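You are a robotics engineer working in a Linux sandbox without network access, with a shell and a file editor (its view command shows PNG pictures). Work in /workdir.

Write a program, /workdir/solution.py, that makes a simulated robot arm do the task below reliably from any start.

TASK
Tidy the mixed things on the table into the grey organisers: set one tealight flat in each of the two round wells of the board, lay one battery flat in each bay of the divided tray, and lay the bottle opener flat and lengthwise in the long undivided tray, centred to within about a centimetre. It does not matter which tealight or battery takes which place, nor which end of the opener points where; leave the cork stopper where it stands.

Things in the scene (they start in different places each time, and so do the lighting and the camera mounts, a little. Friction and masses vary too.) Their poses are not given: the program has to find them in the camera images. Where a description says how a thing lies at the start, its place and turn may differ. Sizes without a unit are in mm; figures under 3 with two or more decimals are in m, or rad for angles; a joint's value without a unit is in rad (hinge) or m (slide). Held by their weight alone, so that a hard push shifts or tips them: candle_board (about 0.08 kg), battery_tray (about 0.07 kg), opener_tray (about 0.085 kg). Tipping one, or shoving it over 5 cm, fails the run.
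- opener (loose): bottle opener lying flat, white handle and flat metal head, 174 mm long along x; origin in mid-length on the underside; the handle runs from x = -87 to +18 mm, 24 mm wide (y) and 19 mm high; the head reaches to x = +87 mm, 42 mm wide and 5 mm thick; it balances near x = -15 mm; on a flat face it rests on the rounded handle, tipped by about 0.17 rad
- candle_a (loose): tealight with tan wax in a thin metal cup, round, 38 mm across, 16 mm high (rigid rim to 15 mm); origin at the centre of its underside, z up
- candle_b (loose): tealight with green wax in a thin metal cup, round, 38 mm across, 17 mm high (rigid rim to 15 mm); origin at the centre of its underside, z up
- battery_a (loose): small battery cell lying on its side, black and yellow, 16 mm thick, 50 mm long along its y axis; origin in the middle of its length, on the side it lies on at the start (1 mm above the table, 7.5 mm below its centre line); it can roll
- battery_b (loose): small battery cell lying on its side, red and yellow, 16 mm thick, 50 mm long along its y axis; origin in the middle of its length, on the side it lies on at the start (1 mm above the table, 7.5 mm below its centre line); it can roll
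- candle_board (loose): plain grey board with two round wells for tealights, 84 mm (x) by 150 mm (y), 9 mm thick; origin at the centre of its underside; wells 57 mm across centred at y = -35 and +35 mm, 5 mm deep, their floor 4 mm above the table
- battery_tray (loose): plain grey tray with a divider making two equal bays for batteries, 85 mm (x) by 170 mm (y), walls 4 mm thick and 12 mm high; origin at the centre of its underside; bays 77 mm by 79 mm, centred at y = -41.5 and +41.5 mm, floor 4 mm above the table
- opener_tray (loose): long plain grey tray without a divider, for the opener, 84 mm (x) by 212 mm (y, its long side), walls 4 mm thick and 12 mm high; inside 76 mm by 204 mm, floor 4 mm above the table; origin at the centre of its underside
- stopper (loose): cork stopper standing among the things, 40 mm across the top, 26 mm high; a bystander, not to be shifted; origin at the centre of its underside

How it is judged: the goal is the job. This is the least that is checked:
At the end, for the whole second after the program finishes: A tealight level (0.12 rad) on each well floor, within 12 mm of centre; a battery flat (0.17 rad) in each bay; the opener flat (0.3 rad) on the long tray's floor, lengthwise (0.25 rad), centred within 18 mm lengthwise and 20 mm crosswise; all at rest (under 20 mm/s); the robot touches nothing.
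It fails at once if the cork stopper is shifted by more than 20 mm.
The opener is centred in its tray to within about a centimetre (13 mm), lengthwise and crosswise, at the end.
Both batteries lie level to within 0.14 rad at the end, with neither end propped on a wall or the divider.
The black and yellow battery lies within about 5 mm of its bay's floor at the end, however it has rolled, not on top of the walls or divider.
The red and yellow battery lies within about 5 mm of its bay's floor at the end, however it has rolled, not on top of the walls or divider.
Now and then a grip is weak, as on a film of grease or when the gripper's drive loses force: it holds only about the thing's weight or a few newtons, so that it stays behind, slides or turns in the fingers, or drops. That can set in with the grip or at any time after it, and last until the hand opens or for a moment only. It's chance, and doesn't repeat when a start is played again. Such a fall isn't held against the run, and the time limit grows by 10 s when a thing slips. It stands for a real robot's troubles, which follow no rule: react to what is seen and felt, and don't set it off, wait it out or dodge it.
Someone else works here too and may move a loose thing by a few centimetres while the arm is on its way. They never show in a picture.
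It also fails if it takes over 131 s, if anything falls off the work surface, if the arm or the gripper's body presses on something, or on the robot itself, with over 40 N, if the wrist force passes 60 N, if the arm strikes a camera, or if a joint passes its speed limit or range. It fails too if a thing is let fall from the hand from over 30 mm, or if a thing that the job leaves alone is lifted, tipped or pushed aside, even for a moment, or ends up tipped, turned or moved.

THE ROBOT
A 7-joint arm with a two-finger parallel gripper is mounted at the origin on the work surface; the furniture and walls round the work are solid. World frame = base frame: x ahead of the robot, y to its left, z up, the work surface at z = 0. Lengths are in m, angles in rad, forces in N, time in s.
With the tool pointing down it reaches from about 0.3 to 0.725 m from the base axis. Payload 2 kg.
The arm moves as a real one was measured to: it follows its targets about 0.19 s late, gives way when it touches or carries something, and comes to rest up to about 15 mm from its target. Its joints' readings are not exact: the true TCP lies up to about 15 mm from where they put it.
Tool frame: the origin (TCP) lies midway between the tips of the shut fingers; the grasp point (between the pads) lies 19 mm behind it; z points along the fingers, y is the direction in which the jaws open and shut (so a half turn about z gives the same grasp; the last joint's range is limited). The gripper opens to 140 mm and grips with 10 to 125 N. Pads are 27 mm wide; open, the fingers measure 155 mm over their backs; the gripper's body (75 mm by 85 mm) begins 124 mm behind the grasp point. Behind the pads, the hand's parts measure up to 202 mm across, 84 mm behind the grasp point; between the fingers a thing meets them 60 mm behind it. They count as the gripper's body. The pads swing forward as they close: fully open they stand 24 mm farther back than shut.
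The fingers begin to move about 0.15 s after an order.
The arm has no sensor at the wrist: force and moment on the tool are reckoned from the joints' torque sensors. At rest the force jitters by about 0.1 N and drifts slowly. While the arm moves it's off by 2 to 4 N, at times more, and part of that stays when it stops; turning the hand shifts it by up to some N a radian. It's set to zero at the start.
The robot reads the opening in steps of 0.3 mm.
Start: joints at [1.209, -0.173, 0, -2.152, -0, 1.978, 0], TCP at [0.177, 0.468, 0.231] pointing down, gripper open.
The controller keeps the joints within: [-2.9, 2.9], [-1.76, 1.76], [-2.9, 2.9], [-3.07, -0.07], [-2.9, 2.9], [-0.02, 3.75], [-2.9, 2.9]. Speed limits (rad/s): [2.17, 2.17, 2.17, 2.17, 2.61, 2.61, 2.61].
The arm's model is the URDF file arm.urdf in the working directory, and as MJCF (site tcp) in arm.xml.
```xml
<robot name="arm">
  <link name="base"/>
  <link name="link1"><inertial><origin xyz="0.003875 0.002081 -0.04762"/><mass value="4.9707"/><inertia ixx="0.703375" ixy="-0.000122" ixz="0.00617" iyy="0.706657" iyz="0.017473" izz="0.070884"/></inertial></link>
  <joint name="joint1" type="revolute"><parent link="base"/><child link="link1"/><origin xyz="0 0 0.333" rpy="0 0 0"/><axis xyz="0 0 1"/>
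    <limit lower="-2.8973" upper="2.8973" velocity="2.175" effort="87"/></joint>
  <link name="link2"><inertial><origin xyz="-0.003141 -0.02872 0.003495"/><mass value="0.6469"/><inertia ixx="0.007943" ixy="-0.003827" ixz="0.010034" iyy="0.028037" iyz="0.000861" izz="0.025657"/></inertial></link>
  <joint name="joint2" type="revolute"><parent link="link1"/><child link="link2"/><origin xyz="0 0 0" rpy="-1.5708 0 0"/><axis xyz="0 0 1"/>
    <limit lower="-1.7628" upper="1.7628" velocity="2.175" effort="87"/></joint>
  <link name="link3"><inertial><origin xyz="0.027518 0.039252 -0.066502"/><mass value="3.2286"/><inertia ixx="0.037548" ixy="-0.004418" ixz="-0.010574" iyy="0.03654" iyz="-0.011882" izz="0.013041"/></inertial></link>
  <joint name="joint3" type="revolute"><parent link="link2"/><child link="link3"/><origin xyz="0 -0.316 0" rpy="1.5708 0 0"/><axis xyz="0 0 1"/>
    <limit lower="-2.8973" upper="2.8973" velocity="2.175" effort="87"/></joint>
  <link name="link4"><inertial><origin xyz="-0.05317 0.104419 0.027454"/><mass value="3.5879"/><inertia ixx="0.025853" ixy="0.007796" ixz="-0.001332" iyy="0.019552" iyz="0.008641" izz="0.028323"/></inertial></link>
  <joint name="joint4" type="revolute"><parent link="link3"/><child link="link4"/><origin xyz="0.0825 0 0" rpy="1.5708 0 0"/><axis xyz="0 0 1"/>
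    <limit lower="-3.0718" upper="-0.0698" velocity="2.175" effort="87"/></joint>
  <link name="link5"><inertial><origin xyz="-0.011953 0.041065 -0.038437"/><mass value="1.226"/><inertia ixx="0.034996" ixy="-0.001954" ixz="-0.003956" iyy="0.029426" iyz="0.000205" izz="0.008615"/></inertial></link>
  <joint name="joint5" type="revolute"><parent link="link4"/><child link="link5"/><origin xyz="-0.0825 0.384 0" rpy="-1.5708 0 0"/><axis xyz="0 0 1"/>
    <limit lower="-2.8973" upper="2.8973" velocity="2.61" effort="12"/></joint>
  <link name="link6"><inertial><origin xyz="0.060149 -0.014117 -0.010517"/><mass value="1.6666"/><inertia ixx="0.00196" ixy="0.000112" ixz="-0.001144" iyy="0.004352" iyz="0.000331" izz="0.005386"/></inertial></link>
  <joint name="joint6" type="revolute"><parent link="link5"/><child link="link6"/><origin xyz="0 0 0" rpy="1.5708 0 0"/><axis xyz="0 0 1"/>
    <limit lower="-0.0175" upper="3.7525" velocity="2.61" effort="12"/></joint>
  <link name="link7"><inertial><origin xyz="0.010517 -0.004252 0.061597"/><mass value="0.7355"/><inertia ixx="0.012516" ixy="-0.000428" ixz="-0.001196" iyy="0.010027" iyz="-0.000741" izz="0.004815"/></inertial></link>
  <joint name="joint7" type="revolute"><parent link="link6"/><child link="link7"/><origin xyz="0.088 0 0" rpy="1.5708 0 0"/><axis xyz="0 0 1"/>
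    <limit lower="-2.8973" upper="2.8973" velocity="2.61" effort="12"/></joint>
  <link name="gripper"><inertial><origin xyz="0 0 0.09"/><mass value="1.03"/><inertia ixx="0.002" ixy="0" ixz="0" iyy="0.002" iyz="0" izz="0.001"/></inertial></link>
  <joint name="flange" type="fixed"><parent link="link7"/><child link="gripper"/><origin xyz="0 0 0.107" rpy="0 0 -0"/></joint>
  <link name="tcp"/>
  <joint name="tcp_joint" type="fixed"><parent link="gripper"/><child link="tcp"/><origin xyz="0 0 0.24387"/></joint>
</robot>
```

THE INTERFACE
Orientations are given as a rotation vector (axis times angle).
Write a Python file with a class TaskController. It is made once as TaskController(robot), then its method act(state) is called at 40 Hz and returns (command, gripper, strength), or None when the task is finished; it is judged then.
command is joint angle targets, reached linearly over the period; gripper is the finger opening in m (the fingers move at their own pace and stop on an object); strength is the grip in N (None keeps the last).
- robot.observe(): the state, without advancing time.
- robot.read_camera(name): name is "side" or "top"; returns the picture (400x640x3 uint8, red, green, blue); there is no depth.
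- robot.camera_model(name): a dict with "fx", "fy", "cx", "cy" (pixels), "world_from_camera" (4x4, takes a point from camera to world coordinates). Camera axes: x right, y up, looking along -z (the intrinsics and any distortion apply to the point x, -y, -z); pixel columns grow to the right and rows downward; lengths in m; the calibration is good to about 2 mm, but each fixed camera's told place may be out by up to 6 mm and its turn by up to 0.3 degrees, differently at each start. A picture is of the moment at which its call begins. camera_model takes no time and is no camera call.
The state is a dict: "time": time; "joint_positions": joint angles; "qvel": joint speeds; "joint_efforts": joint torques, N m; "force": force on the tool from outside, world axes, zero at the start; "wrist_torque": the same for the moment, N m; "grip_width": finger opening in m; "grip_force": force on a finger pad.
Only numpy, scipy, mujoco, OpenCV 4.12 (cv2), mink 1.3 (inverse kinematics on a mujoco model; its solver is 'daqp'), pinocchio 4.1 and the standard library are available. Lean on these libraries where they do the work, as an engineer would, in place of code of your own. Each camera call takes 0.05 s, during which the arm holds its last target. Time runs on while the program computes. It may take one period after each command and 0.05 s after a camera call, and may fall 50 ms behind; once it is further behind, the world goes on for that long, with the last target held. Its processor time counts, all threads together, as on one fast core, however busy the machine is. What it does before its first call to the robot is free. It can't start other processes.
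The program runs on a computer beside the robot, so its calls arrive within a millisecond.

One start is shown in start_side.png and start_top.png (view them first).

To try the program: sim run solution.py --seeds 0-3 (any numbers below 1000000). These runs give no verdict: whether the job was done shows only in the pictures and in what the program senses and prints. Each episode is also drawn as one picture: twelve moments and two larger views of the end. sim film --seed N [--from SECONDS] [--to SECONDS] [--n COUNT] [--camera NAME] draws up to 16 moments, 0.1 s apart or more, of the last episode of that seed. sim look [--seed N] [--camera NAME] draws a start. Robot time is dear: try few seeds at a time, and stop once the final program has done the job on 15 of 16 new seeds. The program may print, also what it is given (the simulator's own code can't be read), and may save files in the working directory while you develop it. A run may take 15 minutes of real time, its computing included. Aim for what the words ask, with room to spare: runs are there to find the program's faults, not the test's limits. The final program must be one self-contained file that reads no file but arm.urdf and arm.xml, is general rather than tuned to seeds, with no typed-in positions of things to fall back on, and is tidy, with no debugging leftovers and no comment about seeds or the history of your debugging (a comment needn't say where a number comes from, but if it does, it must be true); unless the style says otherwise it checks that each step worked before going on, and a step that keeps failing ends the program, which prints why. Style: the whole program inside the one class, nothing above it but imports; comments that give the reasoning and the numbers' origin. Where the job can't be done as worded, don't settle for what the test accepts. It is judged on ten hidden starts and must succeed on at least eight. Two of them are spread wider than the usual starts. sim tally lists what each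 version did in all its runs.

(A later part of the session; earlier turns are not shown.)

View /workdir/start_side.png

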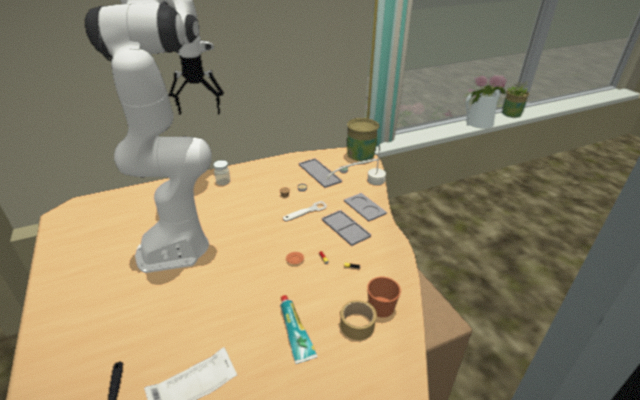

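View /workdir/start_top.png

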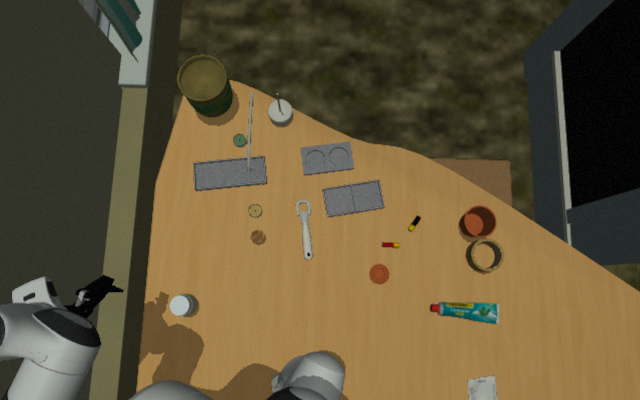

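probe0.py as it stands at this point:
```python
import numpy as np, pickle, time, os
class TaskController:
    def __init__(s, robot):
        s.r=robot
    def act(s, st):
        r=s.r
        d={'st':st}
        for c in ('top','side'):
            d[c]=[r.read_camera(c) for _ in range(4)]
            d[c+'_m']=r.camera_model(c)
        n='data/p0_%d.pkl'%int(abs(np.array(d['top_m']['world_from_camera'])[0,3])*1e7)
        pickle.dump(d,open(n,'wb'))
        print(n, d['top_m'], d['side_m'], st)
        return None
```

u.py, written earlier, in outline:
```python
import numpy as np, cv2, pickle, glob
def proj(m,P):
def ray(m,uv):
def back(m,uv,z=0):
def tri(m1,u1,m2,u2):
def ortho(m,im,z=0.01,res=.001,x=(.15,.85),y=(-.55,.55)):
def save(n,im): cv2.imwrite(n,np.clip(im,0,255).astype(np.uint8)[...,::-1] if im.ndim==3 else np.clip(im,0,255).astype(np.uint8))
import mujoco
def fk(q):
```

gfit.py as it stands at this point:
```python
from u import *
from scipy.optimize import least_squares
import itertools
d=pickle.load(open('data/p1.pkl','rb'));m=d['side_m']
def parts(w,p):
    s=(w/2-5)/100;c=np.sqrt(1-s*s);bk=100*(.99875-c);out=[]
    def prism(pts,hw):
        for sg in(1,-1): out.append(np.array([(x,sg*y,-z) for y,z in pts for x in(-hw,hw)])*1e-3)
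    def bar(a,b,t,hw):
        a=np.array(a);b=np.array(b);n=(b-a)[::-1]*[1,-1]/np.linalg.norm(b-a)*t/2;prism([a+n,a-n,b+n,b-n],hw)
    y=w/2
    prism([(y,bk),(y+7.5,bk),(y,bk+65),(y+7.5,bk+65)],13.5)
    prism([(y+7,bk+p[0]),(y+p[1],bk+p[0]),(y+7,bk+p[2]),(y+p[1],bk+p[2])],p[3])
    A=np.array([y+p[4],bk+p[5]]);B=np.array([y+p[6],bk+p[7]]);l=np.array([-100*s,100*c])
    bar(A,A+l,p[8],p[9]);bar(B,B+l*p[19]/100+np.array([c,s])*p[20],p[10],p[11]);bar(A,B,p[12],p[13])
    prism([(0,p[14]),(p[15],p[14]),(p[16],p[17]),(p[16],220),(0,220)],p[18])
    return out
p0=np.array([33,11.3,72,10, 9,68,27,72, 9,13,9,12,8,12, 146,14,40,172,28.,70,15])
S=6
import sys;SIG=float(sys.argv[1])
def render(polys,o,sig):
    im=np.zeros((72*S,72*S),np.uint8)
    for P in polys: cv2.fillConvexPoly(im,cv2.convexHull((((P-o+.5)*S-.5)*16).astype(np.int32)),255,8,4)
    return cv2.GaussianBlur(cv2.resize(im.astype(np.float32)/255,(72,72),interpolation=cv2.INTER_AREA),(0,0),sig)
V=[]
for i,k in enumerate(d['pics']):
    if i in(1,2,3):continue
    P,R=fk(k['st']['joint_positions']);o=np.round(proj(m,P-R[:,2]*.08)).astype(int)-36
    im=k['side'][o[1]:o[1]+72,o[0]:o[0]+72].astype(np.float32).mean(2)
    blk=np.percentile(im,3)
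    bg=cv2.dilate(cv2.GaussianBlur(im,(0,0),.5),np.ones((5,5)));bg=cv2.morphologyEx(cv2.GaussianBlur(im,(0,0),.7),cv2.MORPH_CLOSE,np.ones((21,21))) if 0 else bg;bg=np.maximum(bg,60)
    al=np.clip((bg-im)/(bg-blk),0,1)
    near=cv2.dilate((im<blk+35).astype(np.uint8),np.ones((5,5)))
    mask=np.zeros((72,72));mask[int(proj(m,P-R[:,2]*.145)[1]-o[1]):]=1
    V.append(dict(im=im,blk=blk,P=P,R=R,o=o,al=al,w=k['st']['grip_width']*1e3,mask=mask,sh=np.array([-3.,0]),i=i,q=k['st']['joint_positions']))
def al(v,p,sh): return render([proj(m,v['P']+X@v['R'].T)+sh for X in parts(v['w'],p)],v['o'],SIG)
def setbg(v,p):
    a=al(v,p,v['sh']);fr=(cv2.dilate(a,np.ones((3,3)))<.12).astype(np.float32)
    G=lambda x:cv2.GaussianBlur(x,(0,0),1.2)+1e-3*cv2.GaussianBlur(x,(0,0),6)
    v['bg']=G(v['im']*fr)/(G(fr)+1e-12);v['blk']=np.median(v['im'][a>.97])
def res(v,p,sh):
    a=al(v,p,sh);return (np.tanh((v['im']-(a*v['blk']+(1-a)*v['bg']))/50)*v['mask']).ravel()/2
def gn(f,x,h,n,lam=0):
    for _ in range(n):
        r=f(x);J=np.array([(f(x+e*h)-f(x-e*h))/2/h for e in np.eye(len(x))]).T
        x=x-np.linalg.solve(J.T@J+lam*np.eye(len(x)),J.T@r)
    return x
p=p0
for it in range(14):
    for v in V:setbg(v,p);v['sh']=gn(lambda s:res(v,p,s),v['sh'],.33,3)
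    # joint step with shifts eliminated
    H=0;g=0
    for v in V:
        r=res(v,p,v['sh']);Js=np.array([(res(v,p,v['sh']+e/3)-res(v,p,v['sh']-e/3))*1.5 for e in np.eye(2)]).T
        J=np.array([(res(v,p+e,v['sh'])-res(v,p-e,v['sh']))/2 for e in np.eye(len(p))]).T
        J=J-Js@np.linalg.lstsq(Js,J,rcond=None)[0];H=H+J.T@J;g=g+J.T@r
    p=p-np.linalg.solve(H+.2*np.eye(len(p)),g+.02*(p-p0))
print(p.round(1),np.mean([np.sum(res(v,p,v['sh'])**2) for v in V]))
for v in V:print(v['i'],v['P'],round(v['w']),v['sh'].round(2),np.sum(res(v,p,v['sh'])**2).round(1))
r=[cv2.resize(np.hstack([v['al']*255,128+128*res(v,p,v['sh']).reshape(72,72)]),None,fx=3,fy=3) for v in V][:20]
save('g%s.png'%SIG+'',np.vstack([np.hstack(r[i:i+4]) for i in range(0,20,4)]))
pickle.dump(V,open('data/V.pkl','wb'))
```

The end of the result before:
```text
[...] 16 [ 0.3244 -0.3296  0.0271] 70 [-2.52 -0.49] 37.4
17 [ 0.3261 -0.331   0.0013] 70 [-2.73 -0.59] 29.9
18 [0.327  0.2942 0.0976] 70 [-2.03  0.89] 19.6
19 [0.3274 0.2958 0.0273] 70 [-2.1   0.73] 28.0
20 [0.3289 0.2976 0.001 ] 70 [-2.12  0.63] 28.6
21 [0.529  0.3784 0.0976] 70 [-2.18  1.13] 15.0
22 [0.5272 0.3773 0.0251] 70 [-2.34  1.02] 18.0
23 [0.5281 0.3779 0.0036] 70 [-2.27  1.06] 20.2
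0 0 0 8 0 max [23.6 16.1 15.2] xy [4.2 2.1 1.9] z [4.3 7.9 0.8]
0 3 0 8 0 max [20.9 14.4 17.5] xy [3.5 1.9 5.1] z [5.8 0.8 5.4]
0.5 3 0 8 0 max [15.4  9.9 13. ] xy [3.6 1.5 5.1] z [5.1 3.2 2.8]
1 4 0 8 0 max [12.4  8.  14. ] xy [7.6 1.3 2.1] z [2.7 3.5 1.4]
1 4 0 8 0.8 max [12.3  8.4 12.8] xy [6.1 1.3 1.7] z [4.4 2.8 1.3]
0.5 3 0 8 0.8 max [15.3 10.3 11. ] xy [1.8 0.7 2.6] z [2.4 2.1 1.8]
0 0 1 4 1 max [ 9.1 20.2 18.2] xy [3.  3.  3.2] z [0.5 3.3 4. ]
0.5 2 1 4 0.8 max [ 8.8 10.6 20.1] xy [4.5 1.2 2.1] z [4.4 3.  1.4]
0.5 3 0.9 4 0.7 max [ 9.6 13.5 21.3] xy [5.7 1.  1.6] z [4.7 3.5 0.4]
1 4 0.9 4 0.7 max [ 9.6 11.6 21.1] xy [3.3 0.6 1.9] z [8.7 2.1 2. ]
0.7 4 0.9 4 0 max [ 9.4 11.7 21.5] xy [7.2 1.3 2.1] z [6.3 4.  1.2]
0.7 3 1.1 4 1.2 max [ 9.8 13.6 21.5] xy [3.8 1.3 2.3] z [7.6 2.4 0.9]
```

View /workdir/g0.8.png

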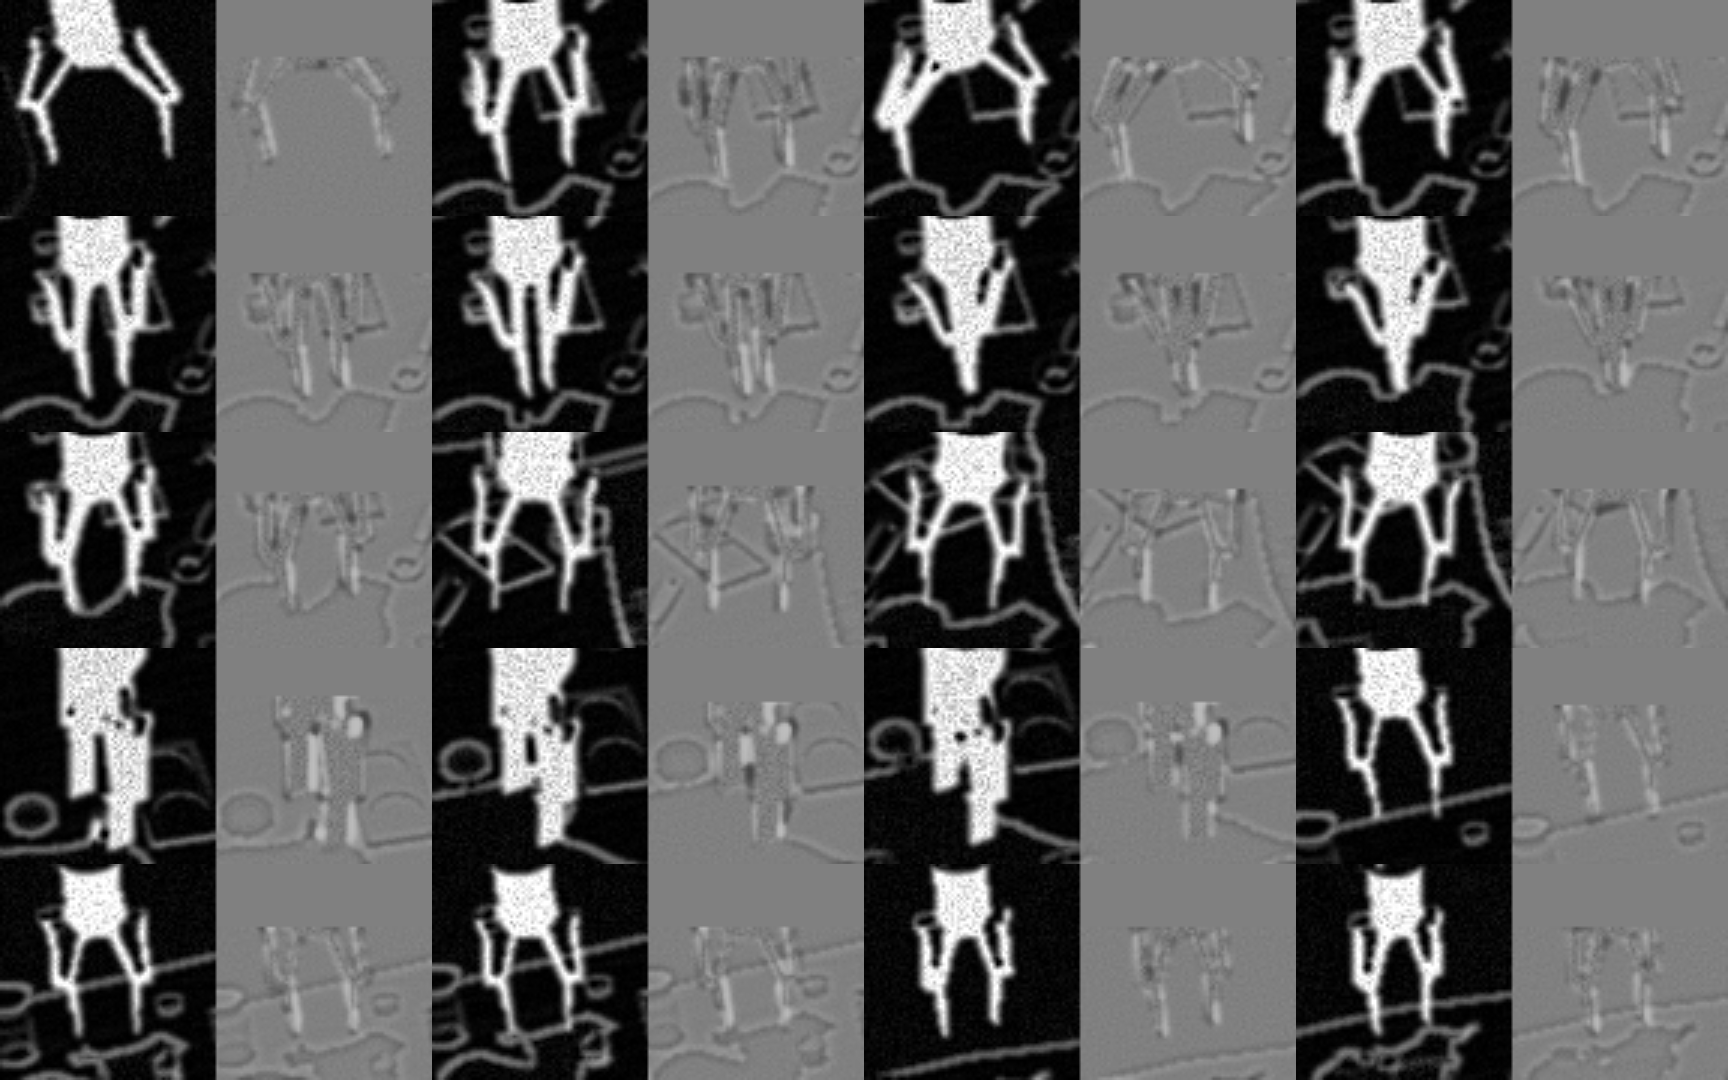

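```bash
cd /workdir; export OMP_NUM_THREADS=1; python3 - <<'E'
s=open('gfit.py').read()
s=s.replace("prism([(y,bk),(y+7.5,bk),(y,bk+65),(y+7.5,bk+65)],13.5)","prism([(y+p[21],bk),(y+p[22],bk),(y+p[21],bk+65),(y+p[23],bk+65)],p[24])")
s=s.replace("28.,70,15])","22.,76,19,1,6,8,13])")
open('gfit.py','w').write(s)
s=open('asim.py').read()
s=s[:s.index('def run')]+'''
def run(kp,ki,ff,lag,fr=0,bi=1,vs=.15):
    d=mujoco.MjData(m);d.qpos[:]=ref[0];I=np.zeros(7);cmd=[ref[0]]*5;E=[];dd=mujoco.MjData(m);Mm=np.zeros((7,7))
    for i in range(len(ref)):
        g=lambda k:ref[max(0,i-k)]
        e=g(lag)-d.qpos;v=(g(0)-g(2))*20;a=(g(0)-2*g(1)+g(2))*1600
        if abs(g(0)-g(8)).max()*5<vs:I=np.clip(I+ki*np.clip(e,-.01,.01)/40,-.05,.05)
        else:I*=.95
        J=jac(d.qpos,1);K=np.diag(Kq)+J.T@(Kx[:,None]*J);Dm=np.diag(Dq)+J.T@(Dx[:,None]*J)
        dd.qpos[:]=g(1);dd.qvel[:]=v;mujoco.mj_forward(m,dd);dd.qacc[:]=a;tq=np.zeros(7);mujoco.mj_rne(m,dd,1,tq)
        c=g(1)+I+kp*e+np.linalg.solve(K,tq+ff*Dm@v+fr*m.dof_frictionloss*np.tanh(v/.01)+bi*bias)
        cmd.append(c);E.append(fk(d.qpos)[0]-pr[max(0,i-lag)])
        for s in range(25):
            u=s/25-2.4;k=int(np.floor(u));u-=k;qc=cmd[k-2]*(1-u)+cmd[k-1]*u
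            d.qfrc_applied[:]=K@(qc-d.qpos)-Dm@d.qvel-bias;mujoco.mj_step(m,d)
    E=np.array(E)*1e3;mk=np.array(marks)
    print(kp,ki,ff,lag,fr,bi,vs,'max',abs(E).max(0).round(1),'xy',np.linalg.norm(E[mk][...,:2],axis=2).max(0).round(1),'z',abs(E[mk][...,2]).max(0).round(1))
for a in [(0,0,1,4,1),(.7,0,1,4,1),(.7,3,1,4,1),(.7,3,1,5,1),(1.2,3,1,4,1),(.7,3,.85,4,.7,0),(.7,3,1.15,4,1.2,0),(1.2,3,.85,4,.7,0),(1.2,5,.85,4,.7,0),(2,5,.85,4,.7,0),(.7,3,.85,4,.7,1)]:run(*a)
'''
open('asim.py','w').write(s)
E
python3 asim.py & python3 gfit.py .7 > g.txt; wait; cat g.txt
```

```bash
cd /workdir; sed -i "s/print(n, .*/print(n)/; s/range(4)/range(2)/" probe0.py; sim run probe0.py --seeds 4-23 | grep -o 'p0_.*' > data/list.txt; (printf 'p0_2888653.pkl\np0_2886415.pkl\np0_2749134.pkl\np0_2901637.pkl\n'; cat data/list.txt) | awk '{system("mv data/"$1" data/s"NR-1".pkl")}'; python3 -c "
from u import *
ims=[];sd=[]
for i in range(4,24):
    d=pickle.load(open('data/s%d.pkl'%i,'rb'))
    ims.append(ortho(d['top_m'],d['top'][0],res=.0022,y=(-.55,.55)));sd.append(cv2.resize(d['side'][0][110:330,180:430],None,fx=1.6,fy=1.6))
    print(i,np.median(d['top'][0][220:300,250:450].reshape(-1,3),0),np.median(d['side'][0][200:300,230:350].reshape(-1,3),0))
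save('a.png',np.vstack([np.hstack(ims[i:i+4]) for i in range(0,20,4)]))
save('b.png',np.vstack([np.hstack(sd[i:i+5]) for i in range(0,20,5)]))
"
```

View /workdir/a.png

View /workdir/b.png

```text
0 0 1 4 1 1 0.15 max [3.8 9.9 3.6] xy [1.2 1.4 1.2] z [0.5 0.4 0.2]
0.7 0 1 4 1 1 0.15 max [3.  6.1 3.3] xy [0.6 0.8 0.7] z [1.7 0.1 0.2]
0.7 3 1 4 1 1 0.15 max [3.  6.2 4.2] xy [0.7 0.9 0.3] z [1.5 0.4 0.6]
0.7 3 1 5 1 1 0.15 max [2.5 6.9 2.9] xy [0.4 0.7 0.3] z [0.8 0.3 0.5]
1.2 3 1 4 1 1 0.15 max [3.6 4.5 5.3] xy [1.  0.5 1.1] z [0.7 1.3 1.2]
0.7 3 0.85 4 0.7 0 0.15 max [ 6.6 13.8  5.7] xy [0.8 0.7 1.7] z [1.3 0.2 1. ]
0.7 3 1.15 4 1.2 0 0.15 max [4.3 5.3 5.5] xy [1.6 0.7 1.7] z [0.5 0.3 1.3]
1.2 3 0.85 4 0.7 0 0.15 max [ 6.  11.2  5.5] xy [0.7 0.4 1.1] z [0.5 1.1 0.8]
1.2 5 0.85 4 0.7 0 0.15 max [ 6.1 11.4  6.4] xy [0.7 0.7 0.8] z [0.4 1.5 0.7]
2 5 0.85 4 0.7 0 0.15 max [1705.  1268.2 1095.3] xy [1077.2 1191.6 1425.5] z [395.8 909.7 504.5]
0.7 3 0.85 4 0.7 1 0.15 max [ 6.9 13.8  4.6] xy [1.1 0.6 1.5] z [0.5 0.4 1. ]
[ 35.1  11.3  72.    6.3   7.1  70.1  24.5  75.1   9.1  11.5   8.5  13.    9.8   7.4 146.9  15.9  38.2 173.1  16.3  77.2  19.6   1.7   5.7   5.4  12.2] 24.736125060778416
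0 [0.177  0.4676 0.2309] 140 [-1.68  1.42] 11.1
4 [ 0.3685 -0.0354  0.0379] 70 [-2.61  1.22] 32.6
5 [ 0.3685 -0.0354  0.0379] 140 [-2.6   1.23] 26.1
6 [ 0.3685 -0.0354  0.0379] 100 [-2.66  1.11] 26.8
7 [ 0.3685 -0.0354  0.0379] 40 [-2.68  1.09] 26.1
8 [ 0.3686 -0.0354  0.0379] 20 [-2.71  1.16] 27.9
9 [ 0.3686 -0.0354  0.0379] 0 [-2.69  1.09] 24.8
10 [ 0.3657 -0.0344  0.0041] 0 [-2.8   0.94] 22.9
11 [ 0.3677 -0.0345  0.0007] 70 [-2.71  1.  ] 24.1
12 [ 0.5783 -0.123   0.0971] 70 [-2.97  1.79] 30.0
13 [ 0.5758 -0.1218  0.0255] 70 [-3.1   1.39] 26.6
14 [ 0.5771 -0.1219  0.0028] 70 [-3.09  1.36] 24.4
15 [ 0.3274 -0.3334  0.0963] 70 [-2.43  0.14] 43.7
16 [ 0.3244 -0.3296  0.0271] 70 [-2.79  0.18] 35.0
17 [ 0.3261 -0.331   0.0013] 70 [-2.83  0.08] 29.7
18 [0.327  0.2942 0.0976] 70 [-1.99  1.47] 15.9
19 [0.3274 0.2958 0.0273] 70 [-2.09  1.33] 22.9
20 [0.3289 0.2976 0.001 ] 70 [-2.11  1.23] 23.2
21 [0.529  0.3784 0.0976] 70 [-2.17  1.64] 13.4
22 [0.5272 0.3773 0.0251] 70 [-2.33  1.57] 14.8
23 [0.5281 0.3779 0.0036] 70 [-2.3   1.55] 17.3
```

```text
4 [169. 150.  88.] [213. 174. 123.]
5 [163. 141.  80.] [231. 198. 138.]
6 [140. 119.  71.] [209. 172. 124.]
7 [147. 114.  67.] [240. 212. 152.]
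8 [170. 147.  81.] [232. 194. 134.]
9 [170. 135.  79.] [240. 209. 149.]
10 [172. 133.  78.] [204. 165. 116.]
11 [164. 128.  76.] [214. 176. 126.]
12 [168. 133.  79.] [233. 200. 143.]
13 [158. 126.  74.] [229. 195. 140.]
14 [176. 136.  80.] [195. 157. 111.]
15 [164. 144.  84.] [208. 172. 121.]
16 [167. 140.  82.] [215. 175. 123.]
17 [146. 108.  59.] [207. 162. 112.]
18 [163. 127.  74.] [222. 183. 130.]
19 [158. 123.  73.] [186. 153. 109.]
20 [138. 108.  63.] [187. 154. 111.]
21 [162. 128.  77.] [228. 195. 139.]
22 [179. 150.  88.] [215. 174. 122.]
23 [142. 107.  60.] [218. 174. 120.]
```

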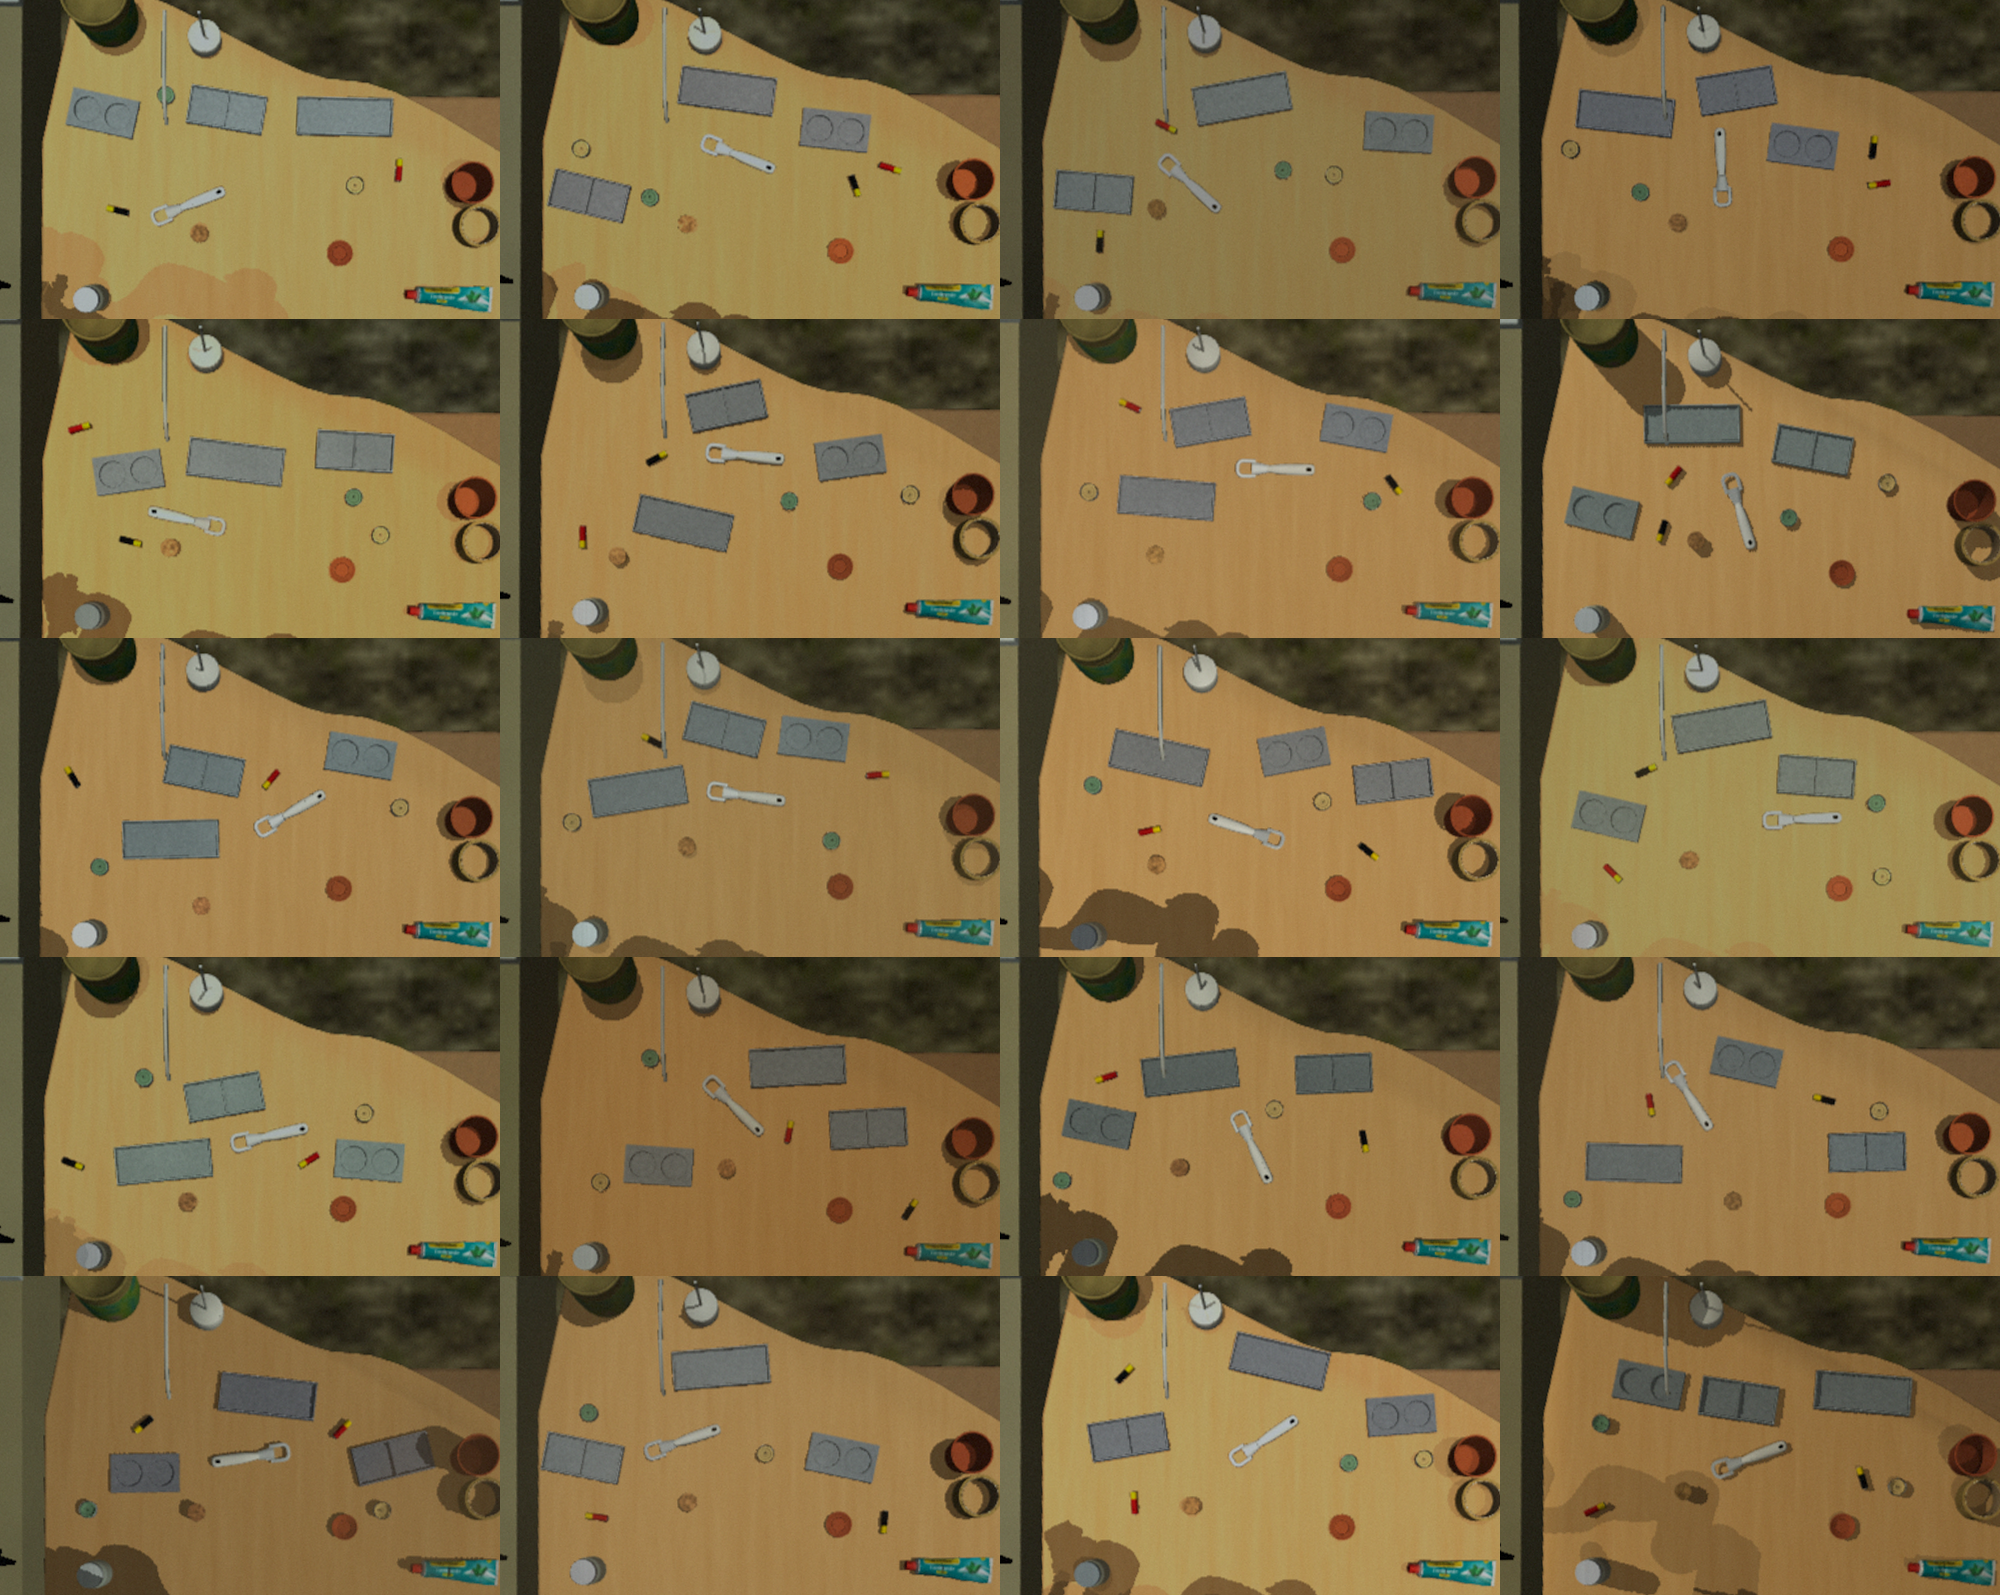

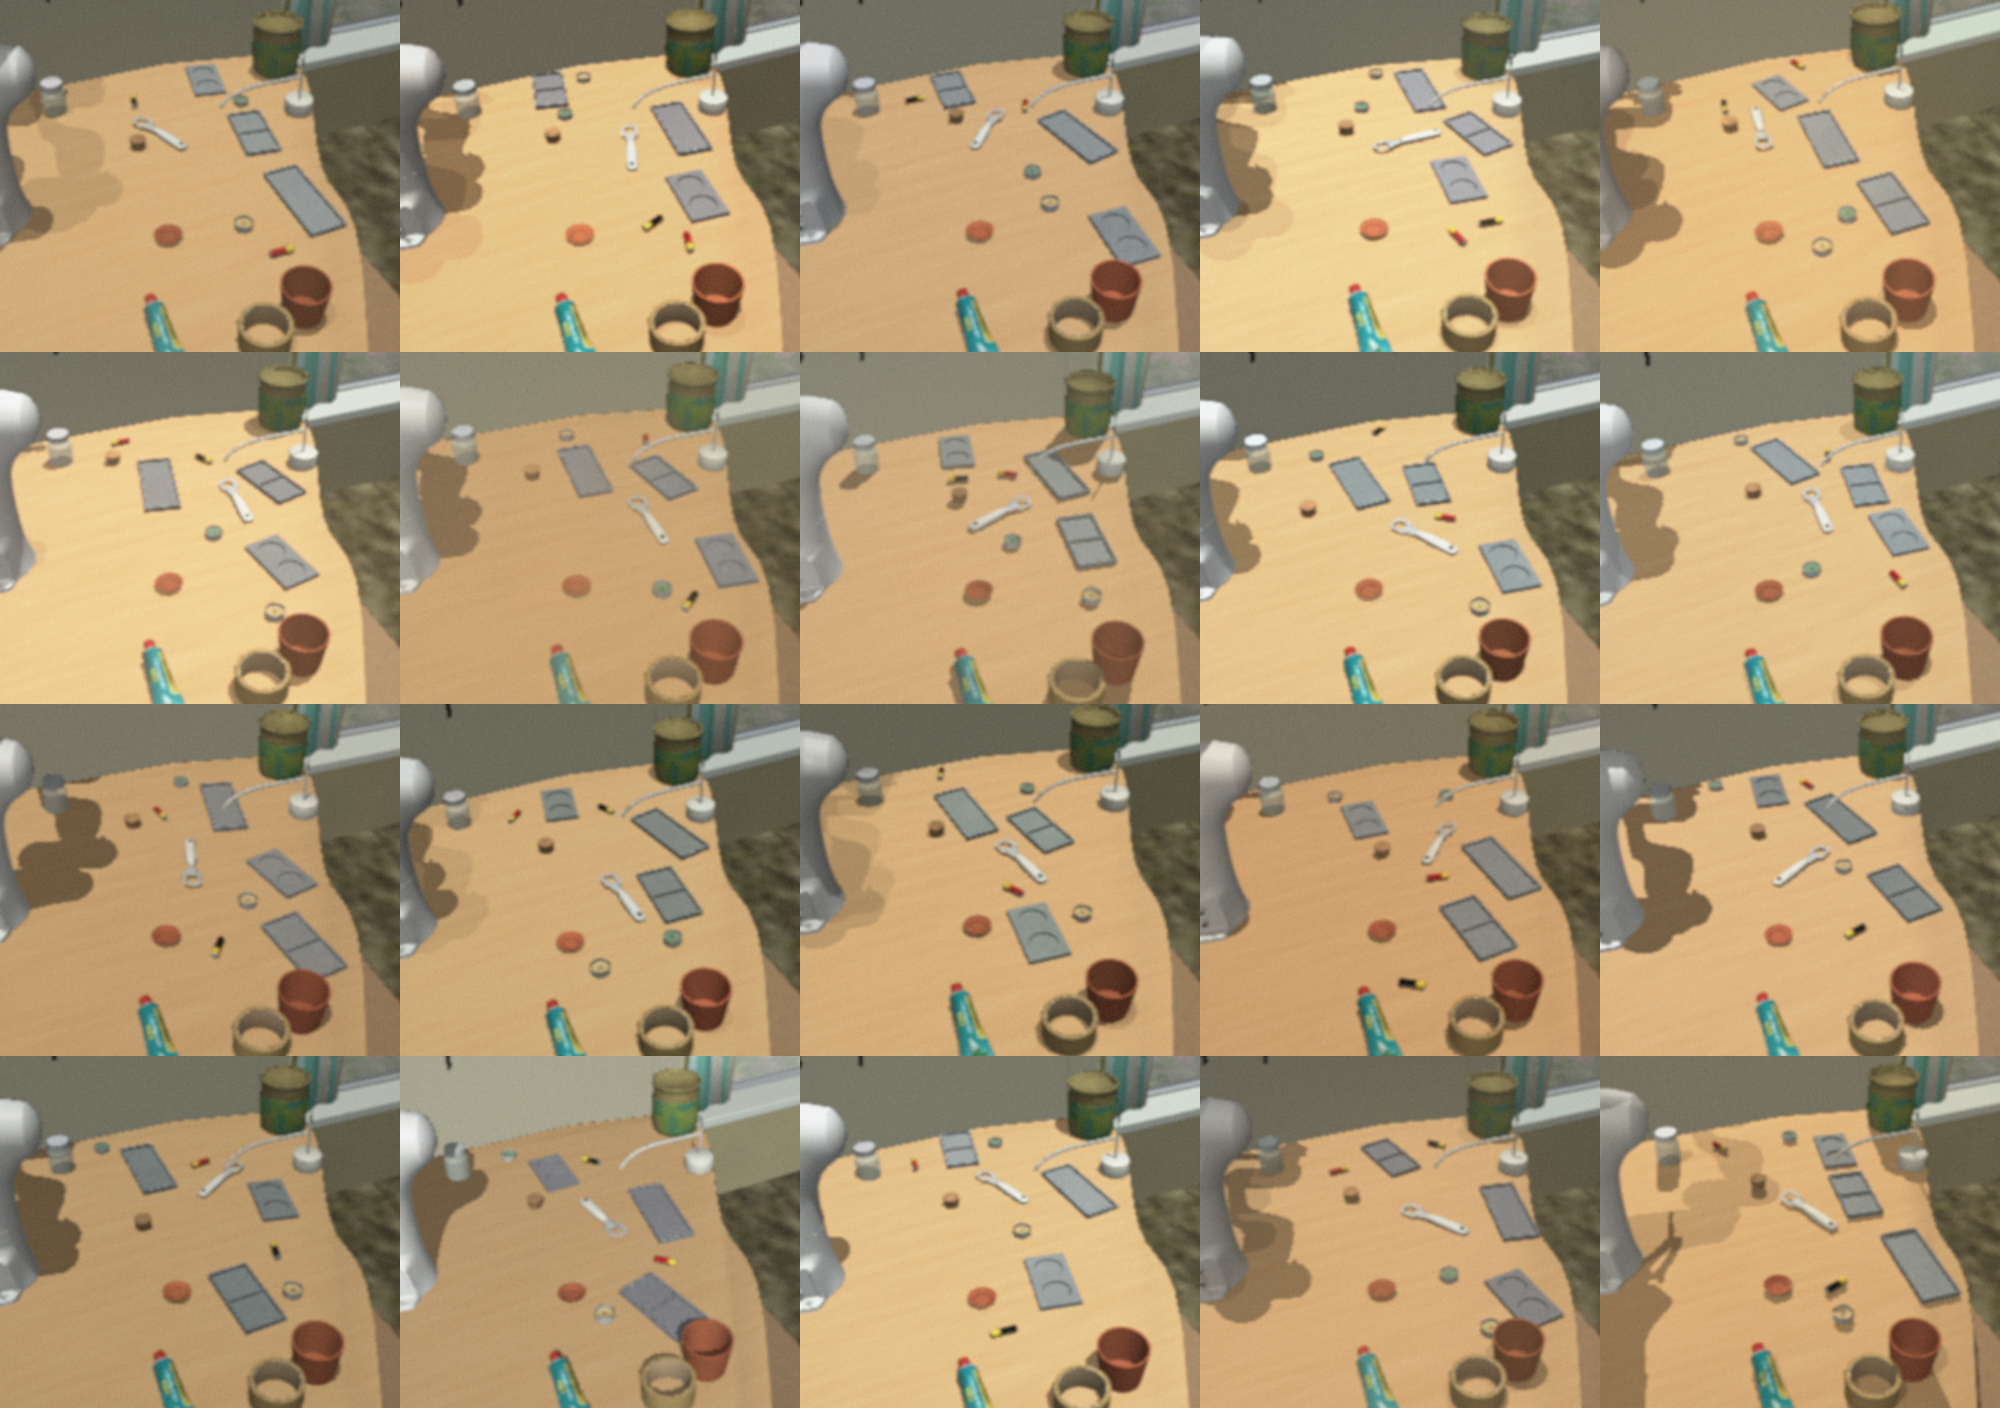

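```bash
cd /workdir; python3 -c "
from u import *
rows=[]
for i,c in [(15,'top'),(23,'top'),(20,'top'),(15,'side'),(23,'side'),(20,'side')]:
    d=pickle.load(open('data/s%d.pkl'%i,'rb'))
    im=ortho(d[c+'_m'],np.mean(d[c],0).astype(np.float32),res=.0015,x=(.25,.68),y=(-.42,.42))
    im=im/np.median(im.reshape(-1,3),0)
    L=np.log(np.maximum(im,0)+.15)
    bl=L[...,2]-L[...,:2].mean(2);rd=L[...,0]-L[...,1];l=L.mean(2)
    l8=np.clip(l*80+160,0,255).astype(np.uint8);hp=(l8.astype(float)-cv2.medianBlur(l8,31))/80
    rows.append(np.hstack([128+200*bl,128+300*rd,128+200*hp]))
save('a.png',np.vstack(rows))
d=pickle.load(open('data/s10.pkl','rb'))
save('b.png',ortho(d['top_m'],np.mean(d['top'],0).astype(np.float32),res=.0002,x=(.47,.57),y=(-.17,.05)))
"
```

View /workdir/a.png

View /workdir/b.png

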